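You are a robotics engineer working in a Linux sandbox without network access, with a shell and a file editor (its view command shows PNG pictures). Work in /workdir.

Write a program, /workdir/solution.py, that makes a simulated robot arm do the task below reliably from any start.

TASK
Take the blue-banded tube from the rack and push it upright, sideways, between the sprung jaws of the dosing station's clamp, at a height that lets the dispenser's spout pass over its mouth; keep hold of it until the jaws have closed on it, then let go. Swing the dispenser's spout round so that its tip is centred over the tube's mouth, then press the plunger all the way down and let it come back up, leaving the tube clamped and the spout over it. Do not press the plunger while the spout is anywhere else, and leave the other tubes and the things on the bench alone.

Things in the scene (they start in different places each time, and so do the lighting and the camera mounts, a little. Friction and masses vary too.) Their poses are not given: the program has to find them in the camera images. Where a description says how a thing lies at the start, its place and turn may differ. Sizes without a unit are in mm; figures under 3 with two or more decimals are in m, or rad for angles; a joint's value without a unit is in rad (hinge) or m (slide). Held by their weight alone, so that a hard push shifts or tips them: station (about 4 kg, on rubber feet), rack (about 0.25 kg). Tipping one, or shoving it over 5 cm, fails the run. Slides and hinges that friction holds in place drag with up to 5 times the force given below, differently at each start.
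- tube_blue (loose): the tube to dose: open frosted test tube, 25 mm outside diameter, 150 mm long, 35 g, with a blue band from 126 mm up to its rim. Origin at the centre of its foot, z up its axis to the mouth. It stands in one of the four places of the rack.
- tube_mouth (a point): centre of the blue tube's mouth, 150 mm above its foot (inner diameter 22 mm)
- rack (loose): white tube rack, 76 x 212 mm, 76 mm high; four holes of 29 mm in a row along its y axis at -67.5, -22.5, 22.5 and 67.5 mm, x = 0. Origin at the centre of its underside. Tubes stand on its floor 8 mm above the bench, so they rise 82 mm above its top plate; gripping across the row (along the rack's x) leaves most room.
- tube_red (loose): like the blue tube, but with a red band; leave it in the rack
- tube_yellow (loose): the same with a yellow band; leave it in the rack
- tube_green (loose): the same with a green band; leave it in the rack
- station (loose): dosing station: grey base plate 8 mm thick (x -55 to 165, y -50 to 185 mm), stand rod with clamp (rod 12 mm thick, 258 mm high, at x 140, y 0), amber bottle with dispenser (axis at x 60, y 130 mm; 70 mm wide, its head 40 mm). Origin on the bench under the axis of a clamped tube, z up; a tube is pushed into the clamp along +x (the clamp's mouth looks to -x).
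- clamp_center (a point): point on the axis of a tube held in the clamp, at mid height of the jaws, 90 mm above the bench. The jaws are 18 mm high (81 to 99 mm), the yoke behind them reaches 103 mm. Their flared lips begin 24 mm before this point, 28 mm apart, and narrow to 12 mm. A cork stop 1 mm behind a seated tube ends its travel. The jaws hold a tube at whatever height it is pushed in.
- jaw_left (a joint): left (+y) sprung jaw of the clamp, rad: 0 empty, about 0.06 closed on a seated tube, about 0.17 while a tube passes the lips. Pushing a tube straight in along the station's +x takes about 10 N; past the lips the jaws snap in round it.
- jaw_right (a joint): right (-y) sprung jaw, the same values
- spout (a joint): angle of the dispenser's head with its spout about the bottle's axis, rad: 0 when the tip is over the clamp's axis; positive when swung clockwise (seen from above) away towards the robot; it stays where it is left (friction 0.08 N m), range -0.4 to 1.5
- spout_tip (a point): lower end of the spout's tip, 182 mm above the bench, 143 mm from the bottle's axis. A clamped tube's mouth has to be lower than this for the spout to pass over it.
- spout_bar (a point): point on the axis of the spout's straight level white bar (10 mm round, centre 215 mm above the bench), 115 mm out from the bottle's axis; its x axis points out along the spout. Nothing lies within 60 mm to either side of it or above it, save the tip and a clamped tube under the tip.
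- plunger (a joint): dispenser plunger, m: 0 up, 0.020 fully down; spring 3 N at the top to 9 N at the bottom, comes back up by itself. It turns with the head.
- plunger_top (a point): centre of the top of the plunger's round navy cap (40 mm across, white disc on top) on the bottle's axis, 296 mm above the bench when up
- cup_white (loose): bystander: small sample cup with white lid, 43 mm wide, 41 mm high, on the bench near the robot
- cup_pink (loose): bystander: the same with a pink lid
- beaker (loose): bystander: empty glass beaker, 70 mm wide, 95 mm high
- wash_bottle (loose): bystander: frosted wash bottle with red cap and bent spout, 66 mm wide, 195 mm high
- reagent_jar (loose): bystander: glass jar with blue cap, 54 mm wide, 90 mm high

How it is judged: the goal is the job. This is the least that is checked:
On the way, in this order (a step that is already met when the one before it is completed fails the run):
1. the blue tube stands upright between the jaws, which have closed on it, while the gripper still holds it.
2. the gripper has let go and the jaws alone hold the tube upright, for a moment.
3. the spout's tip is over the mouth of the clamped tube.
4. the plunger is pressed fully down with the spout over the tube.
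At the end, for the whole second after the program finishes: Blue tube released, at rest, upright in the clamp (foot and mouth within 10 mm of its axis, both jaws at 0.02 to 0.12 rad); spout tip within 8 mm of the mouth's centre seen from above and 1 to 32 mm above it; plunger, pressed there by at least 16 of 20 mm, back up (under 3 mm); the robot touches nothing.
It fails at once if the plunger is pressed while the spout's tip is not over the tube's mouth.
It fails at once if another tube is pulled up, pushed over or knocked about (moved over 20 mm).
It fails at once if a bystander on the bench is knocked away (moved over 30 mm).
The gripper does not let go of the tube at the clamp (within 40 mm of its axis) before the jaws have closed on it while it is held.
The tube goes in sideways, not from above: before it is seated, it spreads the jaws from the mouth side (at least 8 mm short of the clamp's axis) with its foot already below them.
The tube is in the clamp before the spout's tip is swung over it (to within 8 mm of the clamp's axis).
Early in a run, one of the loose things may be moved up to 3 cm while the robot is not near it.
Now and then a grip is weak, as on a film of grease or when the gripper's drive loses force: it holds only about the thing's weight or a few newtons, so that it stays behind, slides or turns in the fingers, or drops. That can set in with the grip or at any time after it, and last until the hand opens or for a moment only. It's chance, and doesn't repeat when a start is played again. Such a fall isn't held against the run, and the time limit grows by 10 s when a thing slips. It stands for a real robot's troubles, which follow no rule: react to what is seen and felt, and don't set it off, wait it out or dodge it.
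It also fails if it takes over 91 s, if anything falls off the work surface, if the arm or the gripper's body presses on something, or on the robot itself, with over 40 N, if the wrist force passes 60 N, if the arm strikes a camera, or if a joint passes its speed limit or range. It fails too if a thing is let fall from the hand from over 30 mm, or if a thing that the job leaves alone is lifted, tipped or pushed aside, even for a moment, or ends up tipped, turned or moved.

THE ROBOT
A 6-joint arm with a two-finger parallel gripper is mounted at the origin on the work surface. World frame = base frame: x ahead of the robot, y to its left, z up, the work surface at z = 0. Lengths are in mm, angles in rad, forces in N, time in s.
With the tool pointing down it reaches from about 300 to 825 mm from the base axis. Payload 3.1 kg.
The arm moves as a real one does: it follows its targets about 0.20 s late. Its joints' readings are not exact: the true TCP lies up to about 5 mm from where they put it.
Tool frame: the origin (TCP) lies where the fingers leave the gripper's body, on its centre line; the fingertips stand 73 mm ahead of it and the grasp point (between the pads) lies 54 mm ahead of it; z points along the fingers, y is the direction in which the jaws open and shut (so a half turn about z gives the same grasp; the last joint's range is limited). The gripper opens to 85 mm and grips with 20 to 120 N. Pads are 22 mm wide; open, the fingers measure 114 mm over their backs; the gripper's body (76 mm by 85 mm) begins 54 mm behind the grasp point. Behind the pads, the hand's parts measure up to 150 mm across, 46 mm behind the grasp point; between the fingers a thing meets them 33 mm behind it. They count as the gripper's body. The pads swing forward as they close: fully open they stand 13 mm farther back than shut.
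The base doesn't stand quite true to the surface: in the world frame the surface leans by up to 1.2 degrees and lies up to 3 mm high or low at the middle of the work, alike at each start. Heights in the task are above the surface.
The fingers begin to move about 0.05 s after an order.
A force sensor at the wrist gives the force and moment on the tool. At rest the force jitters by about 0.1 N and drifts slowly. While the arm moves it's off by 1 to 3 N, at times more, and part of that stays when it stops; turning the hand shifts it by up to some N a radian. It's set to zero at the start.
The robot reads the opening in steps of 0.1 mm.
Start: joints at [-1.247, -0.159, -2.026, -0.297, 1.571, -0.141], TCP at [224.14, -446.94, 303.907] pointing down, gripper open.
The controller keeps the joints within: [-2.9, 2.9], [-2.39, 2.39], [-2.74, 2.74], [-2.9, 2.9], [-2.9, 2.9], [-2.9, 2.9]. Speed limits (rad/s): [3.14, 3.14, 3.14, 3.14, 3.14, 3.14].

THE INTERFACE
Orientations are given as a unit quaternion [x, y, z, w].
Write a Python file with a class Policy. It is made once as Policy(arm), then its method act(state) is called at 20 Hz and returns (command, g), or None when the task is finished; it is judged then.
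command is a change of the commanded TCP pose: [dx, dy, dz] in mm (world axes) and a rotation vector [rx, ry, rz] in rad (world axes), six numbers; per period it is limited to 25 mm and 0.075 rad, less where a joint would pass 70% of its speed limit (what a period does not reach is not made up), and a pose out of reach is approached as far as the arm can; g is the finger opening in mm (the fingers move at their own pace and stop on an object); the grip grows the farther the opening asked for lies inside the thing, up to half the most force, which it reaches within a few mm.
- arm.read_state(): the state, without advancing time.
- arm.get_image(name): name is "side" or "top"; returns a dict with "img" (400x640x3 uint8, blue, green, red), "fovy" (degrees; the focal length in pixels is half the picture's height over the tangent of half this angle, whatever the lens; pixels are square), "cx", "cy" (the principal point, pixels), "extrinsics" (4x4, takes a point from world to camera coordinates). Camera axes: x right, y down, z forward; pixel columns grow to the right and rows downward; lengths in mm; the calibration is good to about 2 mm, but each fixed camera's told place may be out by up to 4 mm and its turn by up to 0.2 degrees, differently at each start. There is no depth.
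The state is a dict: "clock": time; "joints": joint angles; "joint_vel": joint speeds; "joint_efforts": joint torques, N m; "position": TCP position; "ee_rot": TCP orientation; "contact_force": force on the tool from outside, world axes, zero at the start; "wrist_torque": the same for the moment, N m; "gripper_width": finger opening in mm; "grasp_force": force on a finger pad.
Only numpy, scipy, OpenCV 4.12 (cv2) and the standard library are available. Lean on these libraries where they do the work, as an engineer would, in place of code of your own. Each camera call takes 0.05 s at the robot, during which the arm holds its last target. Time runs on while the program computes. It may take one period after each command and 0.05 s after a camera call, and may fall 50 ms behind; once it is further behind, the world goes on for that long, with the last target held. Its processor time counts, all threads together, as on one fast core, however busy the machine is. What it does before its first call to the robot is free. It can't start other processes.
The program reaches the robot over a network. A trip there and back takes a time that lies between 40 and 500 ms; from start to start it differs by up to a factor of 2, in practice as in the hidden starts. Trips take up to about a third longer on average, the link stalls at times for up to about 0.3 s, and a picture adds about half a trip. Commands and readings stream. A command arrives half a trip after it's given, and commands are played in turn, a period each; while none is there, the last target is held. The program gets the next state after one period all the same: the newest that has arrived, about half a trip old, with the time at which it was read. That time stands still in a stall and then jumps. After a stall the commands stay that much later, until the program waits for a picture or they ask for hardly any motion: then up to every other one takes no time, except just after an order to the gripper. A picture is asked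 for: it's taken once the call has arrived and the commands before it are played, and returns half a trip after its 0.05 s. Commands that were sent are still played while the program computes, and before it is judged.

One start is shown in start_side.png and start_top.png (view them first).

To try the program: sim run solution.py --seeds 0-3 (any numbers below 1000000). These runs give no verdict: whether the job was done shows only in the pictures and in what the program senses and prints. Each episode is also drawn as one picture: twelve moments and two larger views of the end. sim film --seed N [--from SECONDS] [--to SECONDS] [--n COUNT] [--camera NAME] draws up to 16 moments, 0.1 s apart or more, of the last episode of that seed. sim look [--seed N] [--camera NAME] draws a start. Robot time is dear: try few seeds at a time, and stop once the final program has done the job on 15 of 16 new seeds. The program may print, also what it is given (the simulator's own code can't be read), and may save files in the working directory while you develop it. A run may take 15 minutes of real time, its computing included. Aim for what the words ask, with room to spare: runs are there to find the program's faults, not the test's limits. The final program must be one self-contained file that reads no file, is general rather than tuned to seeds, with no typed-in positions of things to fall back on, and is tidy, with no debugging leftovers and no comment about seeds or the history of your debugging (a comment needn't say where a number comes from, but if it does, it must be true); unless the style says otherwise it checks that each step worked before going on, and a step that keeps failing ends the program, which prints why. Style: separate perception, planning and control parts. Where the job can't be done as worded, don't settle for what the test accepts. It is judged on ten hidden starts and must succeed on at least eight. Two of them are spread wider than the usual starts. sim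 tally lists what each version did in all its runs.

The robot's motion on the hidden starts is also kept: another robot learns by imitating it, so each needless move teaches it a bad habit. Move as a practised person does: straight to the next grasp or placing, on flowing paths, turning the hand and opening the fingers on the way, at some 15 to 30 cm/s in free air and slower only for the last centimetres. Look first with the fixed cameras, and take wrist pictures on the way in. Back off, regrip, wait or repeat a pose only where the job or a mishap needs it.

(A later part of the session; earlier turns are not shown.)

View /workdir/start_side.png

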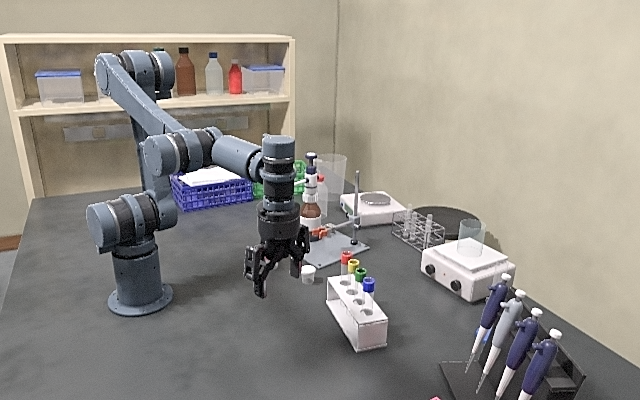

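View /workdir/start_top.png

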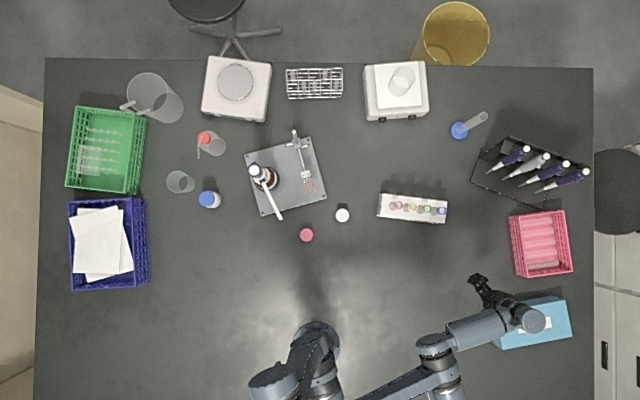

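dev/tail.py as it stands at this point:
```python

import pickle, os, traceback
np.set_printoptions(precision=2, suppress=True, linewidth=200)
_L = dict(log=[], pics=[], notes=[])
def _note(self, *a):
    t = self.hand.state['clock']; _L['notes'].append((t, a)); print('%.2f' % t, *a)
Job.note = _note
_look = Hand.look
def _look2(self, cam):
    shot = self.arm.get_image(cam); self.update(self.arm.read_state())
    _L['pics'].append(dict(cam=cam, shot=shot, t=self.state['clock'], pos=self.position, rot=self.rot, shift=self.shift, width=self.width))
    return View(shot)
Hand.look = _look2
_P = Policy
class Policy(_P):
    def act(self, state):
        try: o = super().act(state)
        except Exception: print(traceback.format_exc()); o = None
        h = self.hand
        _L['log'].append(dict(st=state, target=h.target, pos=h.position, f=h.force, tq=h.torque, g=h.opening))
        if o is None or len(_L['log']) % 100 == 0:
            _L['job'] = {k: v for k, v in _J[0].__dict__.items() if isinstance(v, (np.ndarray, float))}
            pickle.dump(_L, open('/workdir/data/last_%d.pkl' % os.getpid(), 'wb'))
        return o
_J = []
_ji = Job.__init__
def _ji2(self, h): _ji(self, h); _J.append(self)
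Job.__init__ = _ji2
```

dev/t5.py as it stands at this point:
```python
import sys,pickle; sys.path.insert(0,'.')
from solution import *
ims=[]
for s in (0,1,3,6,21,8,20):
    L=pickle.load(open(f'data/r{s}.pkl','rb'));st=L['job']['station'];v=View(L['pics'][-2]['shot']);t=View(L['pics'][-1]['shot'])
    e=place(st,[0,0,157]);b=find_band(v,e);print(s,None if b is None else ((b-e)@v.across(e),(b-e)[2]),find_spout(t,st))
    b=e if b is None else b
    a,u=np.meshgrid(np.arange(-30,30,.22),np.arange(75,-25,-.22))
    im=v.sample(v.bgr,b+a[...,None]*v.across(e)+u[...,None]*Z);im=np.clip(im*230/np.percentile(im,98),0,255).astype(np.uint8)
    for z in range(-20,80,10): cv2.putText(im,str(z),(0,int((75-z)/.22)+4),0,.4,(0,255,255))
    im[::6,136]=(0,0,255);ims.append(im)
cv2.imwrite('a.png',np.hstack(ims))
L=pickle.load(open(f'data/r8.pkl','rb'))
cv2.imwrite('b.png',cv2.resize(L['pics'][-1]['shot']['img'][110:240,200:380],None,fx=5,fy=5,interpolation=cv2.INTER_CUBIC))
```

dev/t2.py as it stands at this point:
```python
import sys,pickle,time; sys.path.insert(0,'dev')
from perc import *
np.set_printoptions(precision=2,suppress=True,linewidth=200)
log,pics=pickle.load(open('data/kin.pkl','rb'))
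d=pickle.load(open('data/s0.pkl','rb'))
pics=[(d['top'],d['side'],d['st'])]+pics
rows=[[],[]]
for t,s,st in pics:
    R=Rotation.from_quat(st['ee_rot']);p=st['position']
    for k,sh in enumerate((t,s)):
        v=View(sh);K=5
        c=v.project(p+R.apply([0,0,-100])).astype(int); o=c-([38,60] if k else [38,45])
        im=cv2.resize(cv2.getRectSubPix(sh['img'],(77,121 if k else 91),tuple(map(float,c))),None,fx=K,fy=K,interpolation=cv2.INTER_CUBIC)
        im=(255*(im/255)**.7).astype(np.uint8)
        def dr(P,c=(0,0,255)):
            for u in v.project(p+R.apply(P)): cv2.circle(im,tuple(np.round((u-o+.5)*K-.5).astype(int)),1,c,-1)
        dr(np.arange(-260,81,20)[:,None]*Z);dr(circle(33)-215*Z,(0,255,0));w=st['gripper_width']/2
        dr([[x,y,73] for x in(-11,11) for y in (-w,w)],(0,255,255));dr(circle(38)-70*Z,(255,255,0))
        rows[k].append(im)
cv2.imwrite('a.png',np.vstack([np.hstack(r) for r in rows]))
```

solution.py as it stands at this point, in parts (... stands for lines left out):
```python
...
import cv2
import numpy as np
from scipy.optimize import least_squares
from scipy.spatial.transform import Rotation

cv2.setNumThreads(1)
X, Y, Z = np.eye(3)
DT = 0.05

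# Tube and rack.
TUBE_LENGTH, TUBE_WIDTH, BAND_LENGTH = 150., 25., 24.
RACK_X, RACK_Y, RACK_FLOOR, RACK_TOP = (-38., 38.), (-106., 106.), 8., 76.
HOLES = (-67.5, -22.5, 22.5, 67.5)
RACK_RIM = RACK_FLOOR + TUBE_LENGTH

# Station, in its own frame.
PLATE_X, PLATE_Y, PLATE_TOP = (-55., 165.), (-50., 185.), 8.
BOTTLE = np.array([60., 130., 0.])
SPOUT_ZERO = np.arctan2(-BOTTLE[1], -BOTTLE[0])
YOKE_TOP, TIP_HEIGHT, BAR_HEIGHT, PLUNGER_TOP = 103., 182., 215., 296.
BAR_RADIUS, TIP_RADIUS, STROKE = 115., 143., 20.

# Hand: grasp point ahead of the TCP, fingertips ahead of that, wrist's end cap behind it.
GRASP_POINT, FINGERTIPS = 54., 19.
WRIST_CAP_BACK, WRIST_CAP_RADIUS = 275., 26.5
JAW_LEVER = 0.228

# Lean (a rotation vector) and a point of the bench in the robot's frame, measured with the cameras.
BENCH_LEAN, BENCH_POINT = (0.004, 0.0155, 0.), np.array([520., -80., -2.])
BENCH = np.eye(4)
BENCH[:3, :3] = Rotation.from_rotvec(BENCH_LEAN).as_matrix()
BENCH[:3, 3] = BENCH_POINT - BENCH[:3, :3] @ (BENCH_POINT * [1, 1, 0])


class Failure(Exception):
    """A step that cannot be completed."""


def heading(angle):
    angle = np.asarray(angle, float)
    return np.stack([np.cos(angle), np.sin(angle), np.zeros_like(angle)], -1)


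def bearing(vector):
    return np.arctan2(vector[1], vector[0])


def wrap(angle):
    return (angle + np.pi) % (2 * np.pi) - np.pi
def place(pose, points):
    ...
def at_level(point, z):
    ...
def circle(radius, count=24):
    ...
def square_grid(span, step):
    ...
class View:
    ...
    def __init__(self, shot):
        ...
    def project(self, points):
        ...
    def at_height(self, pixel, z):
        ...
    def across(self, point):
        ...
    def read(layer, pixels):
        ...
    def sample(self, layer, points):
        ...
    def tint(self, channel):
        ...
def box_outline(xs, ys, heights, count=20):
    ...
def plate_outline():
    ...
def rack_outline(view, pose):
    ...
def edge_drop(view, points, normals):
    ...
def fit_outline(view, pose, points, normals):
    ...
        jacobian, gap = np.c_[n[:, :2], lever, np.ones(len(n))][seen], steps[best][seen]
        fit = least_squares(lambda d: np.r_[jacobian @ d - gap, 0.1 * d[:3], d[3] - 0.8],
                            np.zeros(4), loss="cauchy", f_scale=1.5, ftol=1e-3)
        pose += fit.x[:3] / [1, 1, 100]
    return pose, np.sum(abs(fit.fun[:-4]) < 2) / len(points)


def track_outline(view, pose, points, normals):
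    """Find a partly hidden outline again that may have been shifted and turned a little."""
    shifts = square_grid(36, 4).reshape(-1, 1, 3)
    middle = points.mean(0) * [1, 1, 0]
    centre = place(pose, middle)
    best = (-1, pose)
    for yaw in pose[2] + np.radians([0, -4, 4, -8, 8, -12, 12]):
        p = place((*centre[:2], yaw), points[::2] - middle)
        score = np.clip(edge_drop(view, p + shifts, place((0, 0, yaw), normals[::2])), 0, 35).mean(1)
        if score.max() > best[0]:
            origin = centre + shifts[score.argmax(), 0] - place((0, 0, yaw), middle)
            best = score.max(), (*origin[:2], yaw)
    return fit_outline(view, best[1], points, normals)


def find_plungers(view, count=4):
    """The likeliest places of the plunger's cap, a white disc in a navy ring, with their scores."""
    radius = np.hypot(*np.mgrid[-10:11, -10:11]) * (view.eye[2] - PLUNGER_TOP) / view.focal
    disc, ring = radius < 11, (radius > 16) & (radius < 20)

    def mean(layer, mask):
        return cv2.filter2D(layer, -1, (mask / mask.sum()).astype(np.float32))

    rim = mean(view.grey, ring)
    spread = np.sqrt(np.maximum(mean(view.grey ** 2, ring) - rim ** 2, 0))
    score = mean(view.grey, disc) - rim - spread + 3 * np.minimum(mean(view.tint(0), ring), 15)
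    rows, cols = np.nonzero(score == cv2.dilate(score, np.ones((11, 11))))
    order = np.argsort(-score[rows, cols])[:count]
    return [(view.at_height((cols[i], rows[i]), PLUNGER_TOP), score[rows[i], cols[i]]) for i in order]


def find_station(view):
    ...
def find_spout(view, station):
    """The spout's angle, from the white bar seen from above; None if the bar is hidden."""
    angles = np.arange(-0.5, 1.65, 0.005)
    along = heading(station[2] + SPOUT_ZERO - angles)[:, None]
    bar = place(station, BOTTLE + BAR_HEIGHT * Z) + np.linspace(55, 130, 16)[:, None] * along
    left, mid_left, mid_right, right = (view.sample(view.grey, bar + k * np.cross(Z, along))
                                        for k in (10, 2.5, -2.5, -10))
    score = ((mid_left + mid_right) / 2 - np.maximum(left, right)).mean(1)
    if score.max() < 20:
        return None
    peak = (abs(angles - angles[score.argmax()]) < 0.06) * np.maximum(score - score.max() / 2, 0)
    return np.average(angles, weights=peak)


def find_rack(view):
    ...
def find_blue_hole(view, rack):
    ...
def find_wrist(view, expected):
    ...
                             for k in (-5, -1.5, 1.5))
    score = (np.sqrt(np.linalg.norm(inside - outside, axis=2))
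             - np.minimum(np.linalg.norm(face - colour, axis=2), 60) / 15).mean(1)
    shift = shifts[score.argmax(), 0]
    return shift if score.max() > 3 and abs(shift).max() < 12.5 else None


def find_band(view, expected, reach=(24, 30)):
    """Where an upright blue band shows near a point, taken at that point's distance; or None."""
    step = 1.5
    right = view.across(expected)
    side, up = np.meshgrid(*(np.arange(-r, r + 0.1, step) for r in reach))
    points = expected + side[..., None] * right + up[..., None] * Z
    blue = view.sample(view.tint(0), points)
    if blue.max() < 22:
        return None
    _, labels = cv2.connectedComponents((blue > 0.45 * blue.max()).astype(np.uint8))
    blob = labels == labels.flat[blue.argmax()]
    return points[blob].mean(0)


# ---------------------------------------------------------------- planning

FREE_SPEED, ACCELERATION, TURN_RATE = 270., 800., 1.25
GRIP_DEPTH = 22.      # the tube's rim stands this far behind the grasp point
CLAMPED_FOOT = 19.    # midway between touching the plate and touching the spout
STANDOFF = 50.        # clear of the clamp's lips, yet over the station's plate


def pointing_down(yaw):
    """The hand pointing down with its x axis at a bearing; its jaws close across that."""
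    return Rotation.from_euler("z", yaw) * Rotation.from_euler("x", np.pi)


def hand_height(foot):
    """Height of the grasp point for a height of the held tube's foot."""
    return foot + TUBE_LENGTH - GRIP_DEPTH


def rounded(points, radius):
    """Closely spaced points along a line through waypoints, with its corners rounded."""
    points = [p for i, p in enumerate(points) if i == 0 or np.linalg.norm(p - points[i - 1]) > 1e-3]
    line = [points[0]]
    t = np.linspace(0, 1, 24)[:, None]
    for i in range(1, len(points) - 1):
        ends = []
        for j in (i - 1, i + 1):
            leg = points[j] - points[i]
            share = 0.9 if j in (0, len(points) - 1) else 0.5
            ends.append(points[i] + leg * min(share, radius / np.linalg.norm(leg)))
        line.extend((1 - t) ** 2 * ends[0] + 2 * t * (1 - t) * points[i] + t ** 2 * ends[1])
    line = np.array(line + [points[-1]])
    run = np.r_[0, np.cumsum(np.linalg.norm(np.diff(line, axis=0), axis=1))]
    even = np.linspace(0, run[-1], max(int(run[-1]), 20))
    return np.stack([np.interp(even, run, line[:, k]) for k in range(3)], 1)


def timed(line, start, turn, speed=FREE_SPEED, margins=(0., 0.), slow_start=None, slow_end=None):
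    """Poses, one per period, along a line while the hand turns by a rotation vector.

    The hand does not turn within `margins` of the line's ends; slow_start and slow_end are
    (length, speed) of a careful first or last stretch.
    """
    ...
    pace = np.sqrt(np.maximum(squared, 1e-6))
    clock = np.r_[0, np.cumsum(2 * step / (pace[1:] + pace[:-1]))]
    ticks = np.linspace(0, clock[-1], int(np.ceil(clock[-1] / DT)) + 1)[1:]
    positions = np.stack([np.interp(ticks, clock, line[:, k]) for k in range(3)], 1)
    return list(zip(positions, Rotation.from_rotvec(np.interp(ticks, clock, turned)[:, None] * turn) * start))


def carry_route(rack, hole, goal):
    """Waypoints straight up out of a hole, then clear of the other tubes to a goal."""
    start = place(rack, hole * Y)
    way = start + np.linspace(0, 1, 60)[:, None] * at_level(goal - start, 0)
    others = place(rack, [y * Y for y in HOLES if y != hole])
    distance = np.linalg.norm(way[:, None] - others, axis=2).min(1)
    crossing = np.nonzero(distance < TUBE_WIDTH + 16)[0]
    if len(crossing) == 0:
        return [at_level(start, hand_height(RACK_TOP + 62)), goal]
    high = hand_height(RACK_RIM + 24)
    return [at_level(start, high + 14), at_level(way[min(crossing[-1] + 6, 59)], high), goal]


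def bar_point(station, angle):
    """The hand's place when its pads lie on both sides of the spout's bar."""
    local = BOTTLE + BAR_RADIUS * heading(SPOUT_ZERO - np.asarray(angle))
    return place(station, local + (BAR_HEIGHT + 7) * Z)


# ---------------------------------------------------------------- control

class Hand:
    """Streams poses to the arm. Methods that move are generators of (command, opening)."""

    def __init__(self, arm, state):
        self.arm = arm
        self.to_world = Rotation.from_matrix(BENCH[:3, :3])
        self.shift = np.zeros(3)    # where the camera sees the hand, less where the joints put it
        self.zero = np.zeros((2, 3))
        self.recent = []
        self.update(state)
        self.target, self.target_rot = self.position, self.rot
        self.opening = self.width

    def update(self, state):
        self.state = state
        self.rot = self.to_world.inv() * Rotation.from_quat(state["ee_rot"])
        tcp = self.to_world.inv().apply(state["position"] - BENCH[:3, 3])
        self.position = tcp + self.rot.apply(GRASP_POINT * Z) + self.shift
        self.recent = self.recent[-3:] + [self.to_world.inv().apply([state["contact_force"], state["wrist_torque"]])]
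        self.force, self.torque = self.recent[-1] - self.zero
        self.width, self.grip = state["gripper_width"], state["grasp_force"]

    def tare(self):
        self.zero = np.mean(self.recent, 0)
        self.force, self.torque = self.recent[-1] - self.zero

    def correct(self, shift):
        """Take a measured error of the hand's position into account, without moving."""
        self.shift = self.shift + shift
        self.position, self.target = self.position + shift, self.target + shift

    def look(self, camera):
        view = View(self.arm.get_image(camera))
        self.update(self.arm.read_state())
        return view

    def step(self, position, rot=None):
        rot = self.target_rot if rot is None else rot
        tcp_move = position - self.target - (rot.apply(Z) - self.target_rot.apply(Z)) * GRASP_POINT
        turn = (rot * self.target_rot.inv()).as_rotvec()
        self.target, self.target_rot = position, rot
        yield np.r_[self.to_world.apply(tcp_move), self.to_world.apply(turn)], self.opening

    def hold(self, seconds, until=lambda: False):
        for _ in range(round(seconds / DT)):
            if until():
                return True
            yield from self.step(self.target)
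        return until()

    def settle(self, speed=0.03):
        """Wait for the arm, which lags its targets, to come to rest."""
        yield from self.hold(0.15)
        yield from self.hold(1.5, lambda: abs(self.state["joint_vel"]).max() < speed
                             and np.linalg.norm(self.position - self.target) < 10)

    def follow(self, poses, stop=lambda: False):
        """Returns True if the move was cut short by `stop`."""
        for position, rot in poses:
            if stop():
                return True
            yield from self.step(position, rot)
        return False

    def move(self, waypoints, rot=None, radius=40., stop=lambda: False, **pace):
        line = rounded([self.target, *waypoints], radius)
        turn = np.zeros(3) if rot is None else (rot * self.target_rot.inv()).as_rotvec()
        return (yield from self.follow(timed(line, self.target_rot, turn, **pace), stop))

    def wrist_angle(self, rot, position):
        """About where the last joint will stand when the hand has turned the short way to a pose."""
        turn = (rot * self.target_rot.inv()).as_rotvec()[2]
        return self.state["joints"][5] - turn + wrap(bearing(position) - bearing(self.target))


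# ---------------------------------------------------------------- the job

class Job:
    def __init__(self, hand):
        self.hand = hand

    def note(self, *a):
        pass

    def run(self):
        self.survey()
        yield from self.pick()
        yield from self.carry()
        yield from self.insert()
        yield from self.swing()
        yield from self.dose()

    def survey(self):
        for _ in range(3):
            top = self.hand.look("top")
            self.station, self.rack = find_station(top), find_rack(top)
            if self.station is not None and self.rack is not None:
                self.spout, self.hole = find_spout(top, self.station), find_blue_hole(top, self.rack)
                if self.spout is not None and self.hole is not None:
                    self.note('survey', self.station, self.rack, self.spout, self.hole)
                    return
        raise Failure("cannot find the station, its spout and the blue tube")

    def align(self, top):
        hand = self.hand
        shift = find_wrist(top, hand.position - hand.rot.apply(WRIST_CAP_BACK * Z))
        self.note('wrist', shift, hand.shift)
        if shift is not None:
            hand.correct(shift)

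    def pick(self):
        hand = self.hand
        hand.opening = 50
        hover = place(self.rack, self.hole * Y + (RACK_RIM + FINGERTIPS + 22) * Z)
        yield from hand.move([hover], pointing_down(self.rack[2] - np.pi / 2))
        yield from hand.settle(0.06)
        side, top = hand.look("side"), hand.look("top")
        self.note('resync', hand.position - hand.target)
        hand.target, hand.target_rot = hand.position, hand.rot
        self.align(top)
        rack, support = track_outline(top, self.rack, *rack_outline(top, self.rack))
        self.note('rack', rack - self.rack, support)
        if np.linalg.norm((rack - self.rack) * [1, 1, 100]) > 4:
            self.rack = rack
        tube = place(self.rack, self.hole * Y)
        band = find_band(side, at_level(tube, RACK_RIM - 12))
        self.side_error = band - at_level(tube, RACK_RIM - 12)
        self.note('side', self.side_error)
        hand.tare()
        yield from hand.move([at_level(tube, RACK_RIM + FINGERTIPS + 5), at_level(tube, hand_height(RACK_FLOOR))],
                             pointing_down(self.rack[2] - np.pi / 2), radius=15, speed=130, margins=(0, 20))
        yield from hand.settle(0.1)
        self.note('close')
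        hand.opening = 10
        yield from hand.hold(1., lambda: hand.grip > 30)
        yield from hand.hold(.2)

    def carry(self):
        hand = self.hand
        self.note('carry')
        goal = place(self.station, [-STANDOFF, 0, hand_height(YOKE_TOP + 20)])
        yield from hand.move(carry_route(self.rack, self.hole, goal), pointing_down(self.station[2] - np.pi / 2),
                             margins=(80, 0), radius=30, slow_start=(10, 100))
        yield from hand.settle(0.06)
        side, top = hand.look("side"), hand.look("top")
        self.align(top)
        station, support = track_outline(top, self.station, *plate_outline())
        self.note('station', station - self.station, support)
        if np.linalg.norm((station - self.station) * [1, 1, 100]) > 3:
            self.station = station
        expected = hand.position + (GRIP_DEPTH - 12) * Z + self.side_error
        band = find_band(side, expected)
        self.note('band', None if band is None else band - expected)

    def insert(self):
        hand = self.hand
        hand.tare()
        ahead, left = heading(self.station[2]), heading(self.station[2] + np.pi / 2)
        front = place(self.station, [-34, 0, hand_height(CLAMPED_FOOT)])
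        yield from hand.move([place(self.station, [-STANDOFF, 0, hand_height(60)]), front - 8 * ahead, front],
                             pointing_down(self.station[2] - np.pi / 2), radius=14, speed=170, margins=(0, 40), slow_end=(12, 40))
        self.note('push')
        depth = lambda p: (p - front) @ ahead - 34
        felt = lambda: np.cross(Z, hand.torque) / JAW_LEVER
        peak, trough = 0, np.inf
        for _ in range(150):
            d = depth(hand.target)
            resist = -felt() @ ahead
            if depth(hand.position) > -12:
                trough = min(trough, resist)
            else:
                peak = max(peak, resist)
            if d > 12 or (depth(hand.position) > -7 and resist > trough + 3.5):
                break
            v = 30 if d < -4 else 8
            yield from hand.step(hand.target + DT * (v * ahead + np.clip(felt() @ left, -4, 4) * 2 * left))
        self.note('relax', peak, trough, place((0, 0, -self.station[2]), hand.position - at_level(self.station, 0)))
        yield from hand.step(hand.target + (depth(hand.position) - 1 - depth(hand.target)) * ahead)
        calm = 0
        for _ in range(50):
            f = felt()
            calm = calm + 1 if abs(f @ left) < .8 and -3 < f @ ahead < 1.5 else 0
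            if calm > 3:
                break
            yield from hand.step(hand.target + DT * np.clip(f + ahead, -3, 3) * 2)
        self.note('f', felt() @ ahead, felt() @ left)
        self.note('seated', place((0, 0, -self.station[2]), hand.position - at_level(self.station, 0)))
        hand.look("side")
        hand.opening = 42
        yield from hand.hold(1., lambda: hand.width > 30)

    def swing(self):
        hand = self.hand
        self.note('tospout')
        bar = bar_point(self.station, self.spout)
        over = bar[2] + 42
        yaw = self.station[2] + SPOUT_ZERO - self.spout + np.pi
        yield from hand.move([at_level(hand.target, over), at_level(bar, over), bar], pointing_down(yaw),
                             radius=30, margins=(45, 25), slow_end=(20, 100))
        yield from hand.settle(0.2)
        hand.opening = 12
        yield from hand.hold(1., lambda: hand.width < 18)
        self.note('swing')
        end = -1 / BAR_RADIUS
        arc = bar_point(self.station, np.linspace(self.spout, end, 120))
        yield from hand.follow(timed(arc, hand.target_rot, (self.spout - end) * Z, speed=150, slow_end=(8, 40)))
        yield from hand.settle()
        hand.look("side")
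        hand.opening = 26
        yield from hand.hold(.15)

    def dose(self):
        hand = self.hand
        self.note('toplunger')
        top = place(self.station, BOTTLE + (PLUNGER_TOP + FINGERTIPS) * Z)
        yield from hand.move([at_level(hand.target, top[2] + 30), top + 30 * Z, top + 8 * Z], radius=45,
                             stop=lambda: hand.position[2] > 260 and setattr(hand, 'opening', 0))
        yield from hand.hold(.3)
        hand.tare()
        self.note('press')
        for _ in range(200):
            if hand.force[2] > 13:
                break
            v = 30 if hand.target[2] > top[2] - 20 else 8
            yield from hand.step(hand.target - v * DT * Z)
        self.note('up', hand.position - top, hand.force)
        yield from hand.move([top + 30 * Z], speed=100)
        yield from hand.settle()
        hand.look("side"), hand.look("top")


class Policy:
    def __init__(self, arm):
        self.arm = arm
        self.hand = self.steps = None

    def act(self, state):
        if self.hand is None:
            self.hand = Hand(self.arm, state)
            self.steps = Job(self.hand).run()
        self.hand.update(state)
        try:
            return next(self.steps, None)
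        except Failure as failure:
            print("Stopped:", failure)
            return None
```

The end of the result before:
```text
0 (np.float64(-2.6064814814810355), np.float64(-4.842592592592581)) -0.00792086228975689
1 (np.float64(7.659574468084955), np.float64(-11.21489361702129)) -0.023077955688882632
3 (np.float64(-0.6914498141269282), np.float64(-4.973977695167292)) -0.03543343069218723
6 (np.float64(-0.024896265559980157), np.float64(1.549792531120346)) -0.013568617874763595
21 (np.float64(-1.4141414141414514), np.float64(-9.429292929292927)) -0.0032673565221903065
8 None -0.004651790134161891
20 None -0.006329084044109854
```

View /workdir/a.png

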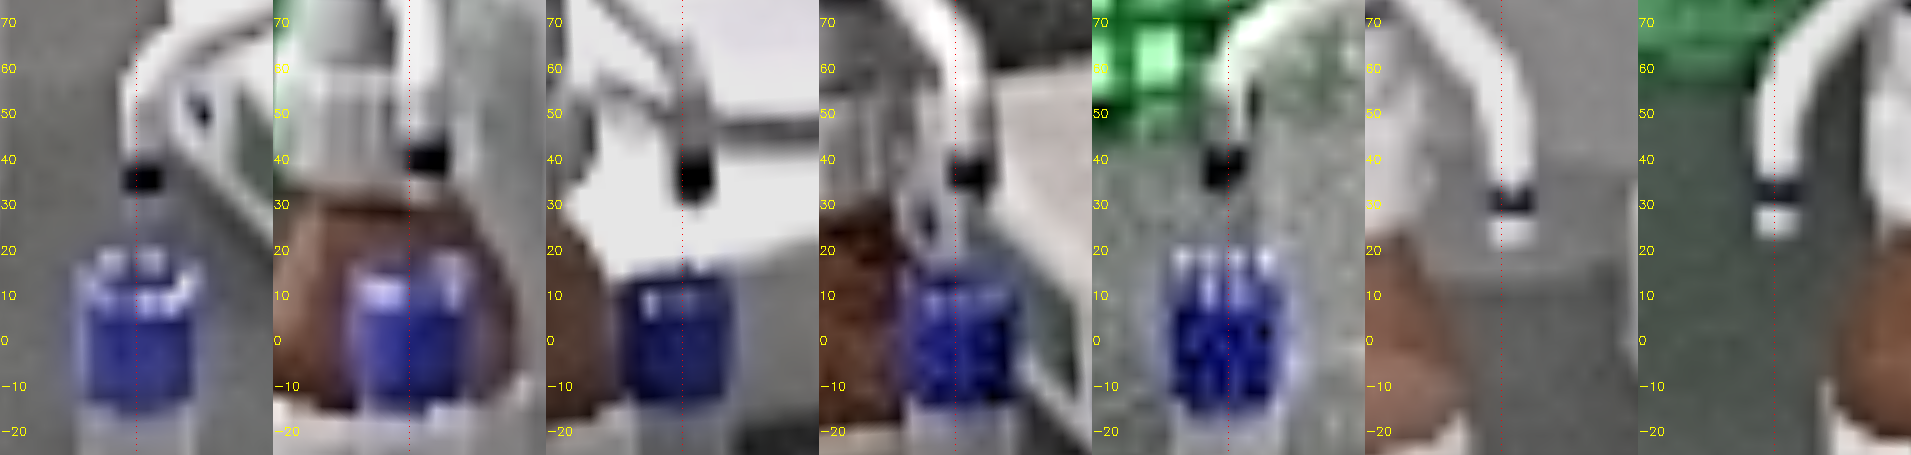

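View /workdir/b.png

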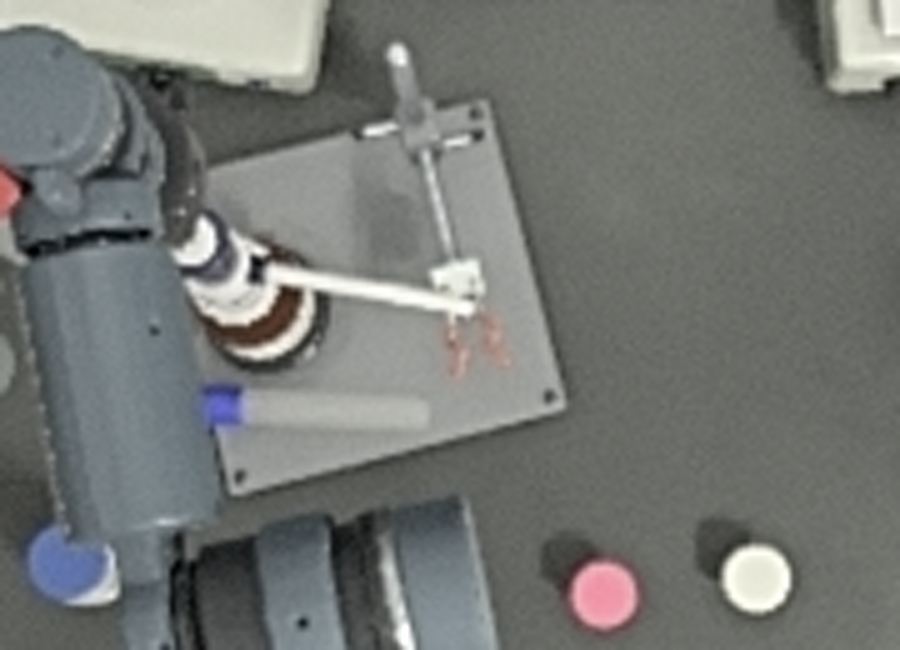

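```bash
cd /workdir; python3 - <<'E'
s=open('solution.py').read()
def sub(a,b,new):
    global s
    i=s.index(a);j=s.index(b,i) if b else len(s);s=s[:i]+new+s[j:]
sub('# Hand: grasp point','# Lean (a','''# Hand: grasp point ahead of the TCP, fingertips ahead of that, force sensor and wrist cap behind it.
GRASP_POINT, FINGERTIPS, SENSOR_BACK = 54., 19., 171.
WRIST_CAP_BACK, WRIST_CAP_RADIUS = 275., 26.5
START_TARGET = np.array([224.14, -446.94, 303.907])
# Errors of the joint readings, measured by touch: the fingers stand higher than they say, and
# farther from the base than the wrist cap.
HAND_RISE, HAND_OUTREACH = 3., 3.

''')
sub('class Failure','def heading','''class Failure(Exception):
    """A step that cannot be completed."""


class Mishap(Exception):
    """The tube is lost or badly held; the job can go on after a new grip."""


''')
sub('def track_outline','def find_plungers','''def track(before, now, pose, xs, ys, height):
    """Where a partly hidden thing stands now, by matching its edges in an earlier picture."""
    cell, reach = 2., 38.

    def edges(view, margin):
        x, y = (np.arange(lo - margin, hi + margin, cell) for lo, hi in (xs, ys))
        local = np.stack([*np.meshgrid(x, y, indexing="ij"), np.full((len(x), len(y)), height)], -1)
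        b, g, r = cv2.split(cv2.GaussianBlur(view.sample(view.bgr, place(pose, local)), (0, 0), 1))
        for layer, noise in (((b + g + r) / 3, 6), (b - g, 3), (r - g, 3)):
            slopes = np.gradient(layer)
            yield from (slope / (np.hypot(*slopes) + noise) for slope in slopes)

    score = sum(cv2.matchTemplate(new, old, cv2.TM_CCORR)
                for old, new in zip(edges(before, 10), edges(now, 10 + reach)))
    shift = np.array(np.unravel_index(score.argmax(), score.shape)) * cell - reach
    return np.array([*place(pose, [*shift, 0])[:2], pose[2]])


''')
sub('def find_band','# -------','''def upright_patch(view, centre, sideways, heights):
    """Points of an upright sheet through a point, facing the camera."""
    side, up = np.meshgrid(sideways, heights)
    return centre + side[..., None] * view.across(centre) + up[..., None] * Z


def find_band(view, expected, drop=20):
    """Where an upright blue band shows near a point or up to `drop` below it; or None."""
    points = upright_patch(view, expected, np.arange(-22, 23), np.arange(-drop - 12, 27))
    blue = view.sample(view.tint(0), points)
    if blue.max() < 20:
        return None
    _, labels = cv2.connectedComponents((blue > 0.45 * blue.max()).astype(np.uint8))
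    return points[labels == labels.flat[blue.argmax()]].mean(0)


def spout_over_band(view, station, band):
    """The spout's angle past the tube, from the dark collar of its tip seen from the side; or None."""
    sideways = np.arange(-28, 28.1, 0.5)
    points = upright_patch(view, band, sideways, np.arange(26, 66, 0.5))
    level = cv2.blur(np.log(view.sample(view.grey, points) + 12), (13, 9))
    collar, pipe = level[:-24, 20:-20], level[24:, 20:-20]
    beside = np.minimum(level[:-24, :-40], level[:-24, 40:])
    score = (pipe + beside) / 2 - collar
    if score.max() < 0.3:
        return None
    offset = sideways[20 + np.unravel_index(score.argmax(), score.shape)[1]]
    return offset / (TIP_RADIUS * heading(station[2] + SPOUT_ZERO - np.pi / 2) @ view.across(band))


''')
sub('FREE_SPEED,','def pointing_down','''FREE_SPEED, ACCELERATION, TURN_RATE = 270., 800., 1.25
WRIST_RANGE = 2.7     # of the last joint, short of its limit
GRIP_DEPTH = 22.      # the tube's rim stands this far behind the grasp point
CLAMPED_FOOT = 20.    # midway between touching the plate and touching the spout
STANDOFF = 50.        # a tube this far in front of the clamp's axis is clear of the lips
LIPS = 34.            # and at this distance it is about to meet them


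''')
sub('def hand_height','def rounded','')
sub('def carry_route','def bar_point','''def carry_route(rack, hole, station):
    """Waypoints of the tube's foot from above its hole to above the front of the clamp."""
    start = place(rack, hole * Y)
    goal = place(station, [-STANDOFF, 0, YOKE_TOP + 22])
    onward = [goal]
    share = np.linspace(0, 1, 60)[:, None]
    if np.linalg.norm(start + share * at_level(goal - start, 0) - place(station, ROD), axis=1).min() < 115:
        onward.insert(0, place(station, ROD + [-40, -125, RACK_RIM]))
    way = start + share * at_level(onward[0] - start, 0)
    others = place(rack, [y * Y for y in HOLES if y != hole])
    crossing = np.nonzero(np.linalg.norm(way[:, None] - others, axis=2).min(1) < TUBE_WIDTH + 16)[0]
    if len(crossing) == 0:
        return [at_level(start, RACK_TOP + 62), *onward]
    return [at_level(start, RACK_RIM + 38), at_level(way[min(crossing[-1] + 6, 55)], RACK_RIM + 24), *onward]


''')
s=s.replace("BOTTLE = np.array([60., 130., 0.])","BOTTLE, ROD = np.array([60., 130., 0.]), np.array([140., 0., 0.])")
sub('class Hand:','class Policy','''class Hand:
    """Streams poses to the arm. Methods that move are generators of (command, opening)."""

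    def __init__(self, arm, state):
        self.arm = arm
        self.to_world = Rotation.from_matrix(BENCH[:3, :3])
        self.shift = HAND_RISE * Z    # where the hand is, less where the joints put it
        self.zero, self.loads = np.zeros((2, 3)), []
        self.update(state)
        self.opening = self.width
        self.target, self.target_rot = self.position, self.rot
        if np.linalg.norm(state["position"] - START_TARGET) < 12:
            # The arm starts a little off its first target, and commands are counted from that.
            yaw = bearing(Rotation.from_quat(state["ee_rot"]).apply(X))
            self.target, self.target_rot = self.from_world(START_TARGET, pointing_down(yaw))

    def from_world(self, tcp, rot):
        rot = self.to_world.inv() * rot
        return self.to_world.inv().apply(tcp - BENCH[:3, 3]) + rot.apply(GRASP_POINT * Z) + self.shift, rot

    def update(self, state):
        self.state = state
        self.position, self.rot = self.from_world(state["position"], Rotation.from_quat(state["ee_rot"]))
        self.width, self.grip = state["gripper_width"], state["grasp_force"]
        self.loads = self.loads[-2:] + [self.to_world.inv().apply([state["contact_force"], state["wrist_torque"]])]

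    @property
    def force(self):
        return self.loads[-1][0] - self.zero[0]

    def level_force(self, point):
        """The level force that acts at a point below the hand, from the moment, which drifts less."""
        force, moment = self.loads[-1] - self.zero
        lever = (point - self.position + self.rot.apply(SENSOR_BACK * Z)) / 1000
        return (at_level(lever, 0) * force[2] - np.cross(Z, moment)) / lever[2]

    def tare(self):
        self.zero = np.mean(self.loads, 0)

    def correct(self, shift):
        """Take a measured error of the hand's position into account, without moving."""
        self.shift = self.shift + shift
        self.position, self.target = self.position + shift, self.target + shift

    def look(self, camera):
        view = View(self.arm.get_image(camera))
        self.update(self.arm.read_state())
        return view

    def step(self, position, rot=None):
        rot = self.target_rot if rot is None else rot
        tcp_move = position - self.target - (rot.apply(Z) - self.target_rot.apply(Z)) * GRASP_POINT
        turn = (rot * self.target_rot.inv()).as_rotvec()
        self.target, self.target_rot = position, rot
        yield np.r_[self.to_world.apply(tcp_move), self.to_world.apply(turn)], self.opening

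    def drift(self, velocity):
        yield from self.step(self.target + velocity * DT)

    def hold(self, seconds, until=lambda: False):
        """Keep the target for a time; returns True as soon as `until` holds."""
        for _ in range(round(seconds / DT)):
            if until():
                return True
            yield from self.step(self.target)
        return until()

    def settle(self, within=3.):
        """Wait for the arm, which lags its targets, to arrive in free air."""
        arrived = yield from self.hold(1.5, lambda: np.linalg.norm(self.position - self.target) < within
                                       and abs(self.state["joint_vel"]).max() < 0.03 * within)
        if not arrived and abs(self.state["joint_vel"]).max() < 0.01:
            # The controller has dropped part of a command, so its target is where the arm stands.
            self.target, self.target_rot = self.position, self.rot

    def follow(self, poses, stop=lambda: False):
        """Returns True if the move was cut short by `stop`."""
        for position, rot in poses:
            if stop():
                return True
            yield from self.step(position, rot)
        return False

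    def move(self, waypoints, rot=None, radius=40., stop=lambda: False, **pace):
        line = rounded([self.target, *waypoints], radius)
        turn = np.zeros(3) if rot is None else (rot * self.target_rot.inv()).as_rotvec()
        return (yield from self.follow(timed(line, self.target_rot, turn, **pace), stop))

    def recoil(self, offset):
        """Take back the target, which has run ahead of the arm, after an unforeseen touch."""
        goal = self.position + offset
        while np.linalg.norm(goal - self.target) > 0.01:
            gap = goal - self.target
            yield from self.step(self.target + gap * min(1, 20 / np.linalg.norm(gap)))

    def nearest_down(self, yaw, position, then=0.):
        """Of the two equal ways to point down at a yaw, the nearer one that the last joint allows,
        also after a further turn by `then`."""
        now = bearing(self.target_rot.apply(Y)) + np.pi / 2
        joint = self.state["joints"][5] + wrap(bearing(position) - bearing(self.position))
        turns = wrap(yaw - now + np.array([0, np.pi]))
        excess = np.maximum(abs(joint - turns), abs(joint - turns - then)) - WRIST_RANGE
        return pointing_down(now + turns[np.argmin(abs(turns) + 100 * np.maximum(excess, 0))])


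# ---------------------------------------------------------------- the job

class Job:
    """The steps of the job, each with its check."""

    def __init__(self, hand):
        self.hand = hand
        self.first_view = self.first_station = self.first_rack = None
        self.station = self.rack = self.hole = self.spout = None
        self.hang = None    # from the upright tube's foot to the grasp point

    def note(self, *a):
        pass

    def run(self):
        self.survey()
        for attempt in range(5):
            try:
                if attempt:
                    yield from self.recover()
                yield from self.take_from_rack()
                yield from self.insert()
                break
            except Mishap as mishap:
                print("Mishap:", mishap)
        else:
            raise Failure("could not get the tube into the clamp")
        aim = 0.
        for _ in range(3):
            yield from self.swing(aim)
            error = yield from self.go_to_plunger()
            if abs(error) * TIP_RADIUS < 4.5:
                yield from self.press()
                return
            self.spout, aim = aim + error, np.clip(aim - error / 2, -0.03, 0.03)
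        raise Failure("could not centre the spout over the tube")

    # Looking.

    def survey(self):
        for _ in range(3):
            top = self.first_view = self.hand.look("top")
            self.station = self.first_station = find_station(top)
            self.rack = self.first_rack = find_rack(top)
            if self.station is not None and self.rack is not None:
                self.spout, self.hole = find_spout(top, self.station), find_blue_hole(top, self.rack)
                if self.spout is not None and self.hole is not None:
                    self.note('survey', self.station, self.rack, self.spout, self.hole)
                    return
        raise Failure("cannot find the station, its spout and the blue tube in the rack")

    def align_hand(self, top):
        """Put the hand's position right by where the top camera sees the wrist."""
        hand = self.hand
        cap = hand.position - hand.rot.apply(WRIST_CAP_BACK * Z) - HAND_OUTREACH * heading(bearing(hand.position))
        shift = find_wrist(top, cap)
        self.note('wrist', shift, hand.shift)
        if shift is not None:
            hand.correct(shift)

    def update_rack(self, top):
        rack = track(self.first_view, top, self.first_rack, RACK_X, RACK_Y, RACK_TOP)
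        self.note('rack', rack - self.rack)
        if np.linalg.norm(rack - self.rack) > 2.5:
            self.rack = rack

    def update_station(self, top):
        guess = track(self.first_view, top, self.first_station, PLATE_X, PLATE_Y, PLATE_TOP)
        station, support = fit_outline(top, guess, *plate_outline())
        self.note('station', guess - self.station, station - self.station, support)
        self.station = station if support > 0.3 else find_station(top)
        if self.station is None:
            raise Failure("lost sight of the station")

    def clamped_band(self):
        side = self.hand.look("side")
        band = find_band(side, place(self.station, (CLAMPED_FOOT + BAND_MIDDLE) * Z))
        if band is None:
            raise Failure("the tube is not in the clamp")
        return side, band

    # Fetching the tube.

    def tube_lost(self):
        return self.hand.width < TUBE_WIDTH - 4

    def grip_failed(self):
        return self.tube_lost() or self.hand.grip < 20 or self.hand.width > TUBE_WIDTH + 2.5

    def check_grip(self, step):
        if self.grip_failed():
            raise Mishap(f"{'lost the tube' if self.tube_lost() else 'weak grip'} while {step}")

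    def close_on_tube(self):
        hand = self.hand
        hand.opening = 10
        yield from hand.hold(1.2, lambda: hand.grip > 40 or self.tube_lost())
        self.check_grip("gripping")

    def take_from_rack(self):
        hand = self.hand
        hand.opening = 50
        hover = place(self.rack, self.hole * Y + (RACK_RIM + FINGERTIPS + 20) * Z)
        rot = hand.nearest_down(self.rack[2] + np.pi / 2, hover)
        if hand.target[2] > hover[2] - 10:
            yield from hand.move([hover], rot)
            yield from hand.settle(2)
            top = hand.look("top")
            self.align_hand(top)
            self.update_rack(top)
        hand.tare()
        self.hang = (TUBE_LENGTH - GRIP_DEPTH) * Z
        grasp = place(self.rack, self.hole * Y + RACK_FLOOR * Z) + self.hang
        way = [at_level(grasp, min(hand.target[2], hover[2] - 14)), grasp]
        if (yield from hand.move(way, rot, radius=15, speed=120, stop=lambda: hand.force[2] > 7)):
            yield from hand.recoil(45 * Z)
            raise Mishap("the fingers met something above the rack")
        yield from hand.settle(5)
        self.note('close', hand.position - grasp)
        yield from self.close_on_tube()

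        route = [foot + self.hang for foot in carry_route(self.rack, self.hole, self.station)]
        rot = hand.nearest_down(self.station[2] + np.pi / 2, route[-1])
        self.note('carry')
        yield from hand.move(route, rot, radius=30, margins=(85, 0), slow_start=(8, 60), stop=self.grip_failed)
        self.check_grip("carrying")
        yield from hand.settle(3)
        self.check_hang(hand.look("side"))
        top = hand.look("top")
        self.align_hand(top)
        self.update_station(top)

    def check_hang(self, side):
        """Allow for a tube that has slid down between the pads."""
        expected = self.hand.position - self.hang + BAND_MIDDLE * Z
        band = find_band(side, expected, drop=42)
        self.note('band', None if band is None else band - expected)
        if band is not None and expected[2] - band[2] > 11:
            self.hang = self.hang + (expected[2] - band[2] - 3) * Z

    def recover(self):
        raise Failure('no recovery yet')
        yield

    # Clamping.

    def insert(self):
        hand = self.hand
        self.check_grip("carrying")
        hand.tare()
        way = [place(self.station, foot) + self.hang for foot in
               ([-STANDOFF, 0, 60], [-LIPS - 8, 0, CLAMPED_FOOT], [-LIPS, 0, CLAMPED_FOOT])]
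        touched = lambda: hand.force[2] > 6
        yield from hand.move(way, radius=14, speed=170, slow_end=(12, 40), stop=lambda: touched() or self.grip_failed())
        if touched():
            yield from hand.recoil(8 * Z)
        self.check_grip("lowering it to the clamp")
        yield from self.push_in()
        yield from self.centre_in_jaws()
        hand.opening = 42
        if not (yield from hand.hold(1.5, lambda: hand.width > TUBE_WIDTH + 4)):
            raise Failure("the fingers do not open")

    def in_clamp(self):
        """How far the tube is past the clamp's axis, and the force on it ahead and to the left."""
        foot = self.hand.position - self.hang
        into_station = (0, 0, -self.station[2])
        ahead, left, _ = place(into_station, self.hand.level_force(at_level(foot, JAW_HEIGHT)))
        return place(into_station, foot - at_level(self.station, 0))[0], ahead, left

    def push_in(self):
        """Push through the lips, giving way sideways, until the force has dropped and the stop is met."""
        hand = self.hand
        axis = heading(self.station[2])
        peak, trough = 0., np.inf
        self.note('push')
        while True:
            depth, ahead, left = self.in_clamp()
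            aim = depth + (hand.target - hand.position) @ axis
            if depth < -12:
                peak = max(peak, -ahead)
            else:
                trough = min(trough, -ahead)
            if depth > -7 and peak > trough + 1.5 and -ahead > trough + 3.5:
                break
            if aim > 14 or -ahead > 22 or (depth < -7 and self.grip_failed()):
                self.note('bad', depth, aim, ahead, left, peak, trough)
                yield from hand.recoil(-(STANDOFF + depth) * axis)
                raise Mishap("the tube did not snap into the clamp")
            rise = 30 * (hand.force[2] > 6)
            yield from hand.drift(place((0, 0, self.station[2]), [30 if aim < -3 else 8, 2 * np.clip(left, -4, 4), rise]))
        self.note('seat', depth, peak, trough, place((0, 0, -self.station[2]), hand.position - at_level(self.station, 0)))
        yield from hand.step(hand.target - (aim - depth) * axis)
        hand.correct((1 - depth) * axis)

    def centre_in_jaws(self):
        """Give way until both jaws press alike and the stop is barely loaded."""
        calm = 0
        for _ in range(60):
            _, ahead, left = self.in_clamp()
            load = ahead - np.clip(ahead, -7, 2)
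            calm = calm + 1 if abs(left) < 1 and load == 0 else 0
            if calm > 4:
                break
            yield from self.hand.drift(place((0, 0, self.station[2]), 2.5 * np.clip([load, left, 0], -3, 3)))
        self.note('centred', ahead, left)

    # Dosing.

    def swing(self, aim):
        """Take the spout's bar loosely between the pads and lead it round to an angle."""
        hand = self.hand
        hand.opening = 42
        bar = bar_point(self.station, self.spout)
        over = bar[2] + 42
        rot = hand.nearest_down(self.station[2] + SPOUT_ZERO - self.spout, bar, then=self.spout)
        way = [at_level(hand.target, max(over, hand.target[2])), at_level(bar, max(over, hand.target[2])), bar]
        yield from hand.move(way, rot, radius=30, margins=(45, 25), slow_end=(20, 100))
        yield from hand.settle(10)
        hand.opening = 12
        yield from hand.hold(DT)
        self.clamped_band()
        yield from hand.hold(1., lambda: hand.width < 20)
        self.note('swing')
        end = aim - np.sign(self.spout - aim) / BAR_RADIUS    # the bar trails by its play in the fingers
        arc = bar_point(self.station, np.linspace(self.spout, end, 120))
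        yield from hand.follow(timed(arc, hand.target_rot, (self.spout - end) * Z, speed=150, slow_end=(8, 40)))
        yield from hand.settle(2)
        hand.opening = 28
        yield from hand.hold(0.1)

    def go_to_plunger(self):
        """Bring the shut fingers over the plunger; returns the spout's angle off the tube."""
        hand = self.hand
        cap = place(self.station, BOTTLE + (PLUNGER_TOP + FINGERTIPS) * Z)
        line = rounded([hand.target, at_level(hand.target, cap[2] + 28), cap + 28 * Z, cap + 9 * Z], 45)
        for position, rot in timed(line, hand.target_rot, np.zeros(3)):
            if hand.position[2] > BAR_HEIGHT + FINGERTIPS + 15:
                hand.opening = 0
            yield from hand.step(position, rot)
        yield from hand.settle(8)
        side, band = self.clamped_band()
        error = spout_over_band(side, self.station, band)
        self.note('tip', None if error is None else error * TIP_RADIUS, band - place(self.station, (CLAMPED_FOOT + BAND_MIDDLE) * Z))
        if error is None or abs(error) * TIP_RADIUS > 4.5:
            from_above = find_spout(hand.look("top"), self.station)
            error = error if from_above is None else from_above
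        if error is None:
            raise Failure("cannot see whether the spout is over the tube")
        return error

    def press(self):
        """Press down to the hard stop, which is stiffer than the spring, and ride back up."""
        hand = self.hand
        hand.tare()
        cap = place(self.station, BOTTLE + (PLUNGER_TOP + FINGERTIPS) * Z)
        bottom = cap[2] - STROKE
        touch = None
        while hand.force[2] < 13:
            if touch is None and hand.force[2] > 2.5:
                touch = hand.position[2]
            if hand.target[2] < bottom - 20:
                raise Failure("did not reach the plunger's stop")
            yield from hand.drift(-(40 if hand.target[2] > bottom else 9) * Z)
        lowest = hand.position[2]
        yield from hand.move([at_level(hand.target, cap[2] + 22)], speed=90, slow_start=(STROKE + 4, 55))
        yield from hand.settle(8)
        self.note('press', touch - cap[2], lowest - cap[2])
        if min(lowest - bottom, lowest - (touch or lowest) + STROKE) > 5:
            raise Failure("the plunger stopped short of its stroke")


''')
s=s.replace("TUBE_LENGTH, TUBE_WIDTH, BAND_LENGTH = 150., 25., 24.","TUBE_LENGTH, TUBE_WIDTH, BAND_MIDDLE = 150., 25., 138.")
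s=s.replace("YOKE_TOP, TIP_HEIGHT, BAR_HEIGHT, PLUNGER_TOP = 103., 182., 215., 296.","JAW_HEIGHT, YOKE_TOP, BAR_HEIGHT, PLUNGER_TOP = 90., 103., 215., 296.")
s=s.replace("if score.max() < 20:\n        return None\n    peak","if score.max() < 35:\n        return None\n    peak")
open('solution.py','w').write(s)
t=open('dev/tail.py').read().replace("tq=h.torque,","tq=h.loads[-1][1]-h.zero[1],");open('dev/tail.py','w').write(t)
E
cat > dev/t6.py <<'E'
import sys,pickle,time; sys.path.insert(0,'.')
from solution import *
np.set_printoptions(precision=1,suppress=True,linewidth=200)
rng=np.random.default_rng(0)
for s in (0,1,3,6,21,8,20):
    L=pickle.load(open(f'data/r{s}.pkl','rb'));P=L['pics'];st=L['job']['station'];v=View(P[-2]['shot'])
    f=View(P[0]['shot']);r0=find_rack(f);s0=find_station(f);t=time.time()
    a=track(f,View(P[2]['shot']),r0,RACK_X,RACK_Y,76)-r0;t=time.time()-t
    b=track(f,View(P[4]['shot']),s0,PLATE_X,PLATE_Y,8)-st
    errs=[]
    for k in range(6):
        sh=dict(P[0]['shot']);d=rng.uniform(-6.5,6.5,2);sh['img']=cv2.warpAffine(sh['img'],np.array([[1,0,d[0]],[0,1,d[1]]]),(640,400));g=View(sh)
        errs.append(np.linalg.norm((track(g,View(P[2]['shot']),find_rack(g),RACK_X,RACK_Y,76)-r0)[:2]))
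    e=place(st,[0,0,158]);bd=find_band(v,e);x=None if bd is None else spout_over_band(v,st,bd)
    print(s,a,b,np.array(errs),'%.3f'%t,x and x*143,find_spout(View(P[-1]['shot']),st))
d=pickle.load(open('data/s0.pkl','rb'))['top']
for s in range(24):
    v=View(dict(d,img=cv2.imread(f'looks/top_{s}.png')));a=find_station(v);r=find_rack(v);print(s,a,r,round(find_spout(v,a) or -9,2),find_blue_hole(v,r))
E
python3 dev/t6.py
```

```text
0 [0. 0. 0.] [-0.5 -1.3  0. ] [0.8 0.3 1.3 0.6 0.9 0.6] 0.010 -3.2496320497841538 -0.00792086228975689
1 [0. 0. 0.] [ 2.1 -0.5 -0. ] [1.4 0.4 0.9 1.8 1.3 0.7] 0.007 -4.007528904172827 -0.023077955688882632
3 [0. 0. 0.] [ 1.  -1.3 -0. ] [0.7 0.7 0.2 0.9 0.9 1.3] 0.006 -2.640272797563704 -0.03543343069218723
6 [0. 0. 0.] [ 1.9 -0.5  0. ] [1.  0.4 0.5 0.6 1.6 0.2] 0.007 -3.104438552208718 -0.013568617874763595
21 [0. 0. 0.] [ 0.9 -1.9  0. ] [0.3 0.9 0.1 0.4 0.4 1.5] 0.007 1.1597331621444154 -0.0032673565221903065
8 [0. 0. 0.] [-0.2 -0.5 -0. ] [0.8 1.4 1.8 1.9 1.2 1.4] 0.007 None -0.004651790134161891
20 [0. 0. 0.] [ 0.3 -2.1  0. ] [0.3 1.4 0.5 0.9 1.  0.8] 0.007 None -0.006329084044109854
0 [541.  -33.2  -0.7] [ 449.2 -184.8    0.4] 1.1 22.5
1 [492.1 115.    0.1] [ 424.3 -231.3    0.2] 1.08 -67.5
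2 [512.7 -35.3  -0.7] [ 416.9 -222.7   -0.3] 1.18 -22.5
3 [618.7 -92.4   0.2] [ 476.1 -334.7   -0.5] 1.19 22.5
4 [490.6  80.2  -0.1] [ 601.3 -355.3    0. ] 0.91 -22.5
5 [575.4  37.6  -0.1] [ 435.  -228.7   -0. ] 0.9 22.5
6 [567.    1.6   0.2] [ 616.  -305.    -0.5] 0.86 -22.5
7 [553.2  18.8  -0.3] [ 610.3 -292.5    0.2] 1.3 67.5
8 [578.4  73.9   0.3] [ 531.  -349.5   -0.2] 1.24 22.5
9 [504.1  59.   -0.1] [ 562.7 -318.8   -0.1] 1.19 67.5
10 [578.8 -20.3  -0.1] [ 604.9 -207.7    0.6] 0.94 22.5
11 [562.6 -66.5  -0.8] [ 409.6 -167.8   -0.1] 0.98 22.5
12 [513.8 -25.7   0. ] [ 514.2 -300.8    0.1] 0.85 67.5
13 [606.5 -11.6   0.3] [ 458.5 -309.3    0. ] 1.18 22.5
14 [529.7 104.    0.1] [ 669.5 -215.5    0.2] 0.89 22.5
15 [589.4  18.7  -0.3] [ 514.5 -233.5    0.3] 1.22 -67.5
16 [525.7 -60.1  -0. ] [ 637.4 -302.4    0.4] 1.16 67.5
17 [545.9 -55.3   0.1] [ 531.4 -320.7    0.2] 0.9 22.5
18 [559.6 -67.   -0. ] [ 463.3 -424.1   -0.5] 0.94 22.5
19 [473.9 -43.   -0.3] [ 485.6 -272.     0. ] 1.02 -67.5
20 [508.7  58.8  -0.3] [ 481.3 -422.7   -0.1] 1.13 22.5
21 [476.3 129.8  -0.5] [ 560.4 -134.6    0.2] 1.22 22.5
22 [527.3 -11.9   0.2] [ 457.8 -242.9    0.4] 1.32 -67.5
23 [552.8 -26.8  -0.5] [ 452.9 -280.8   -0.4] 1.23 22.5
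```

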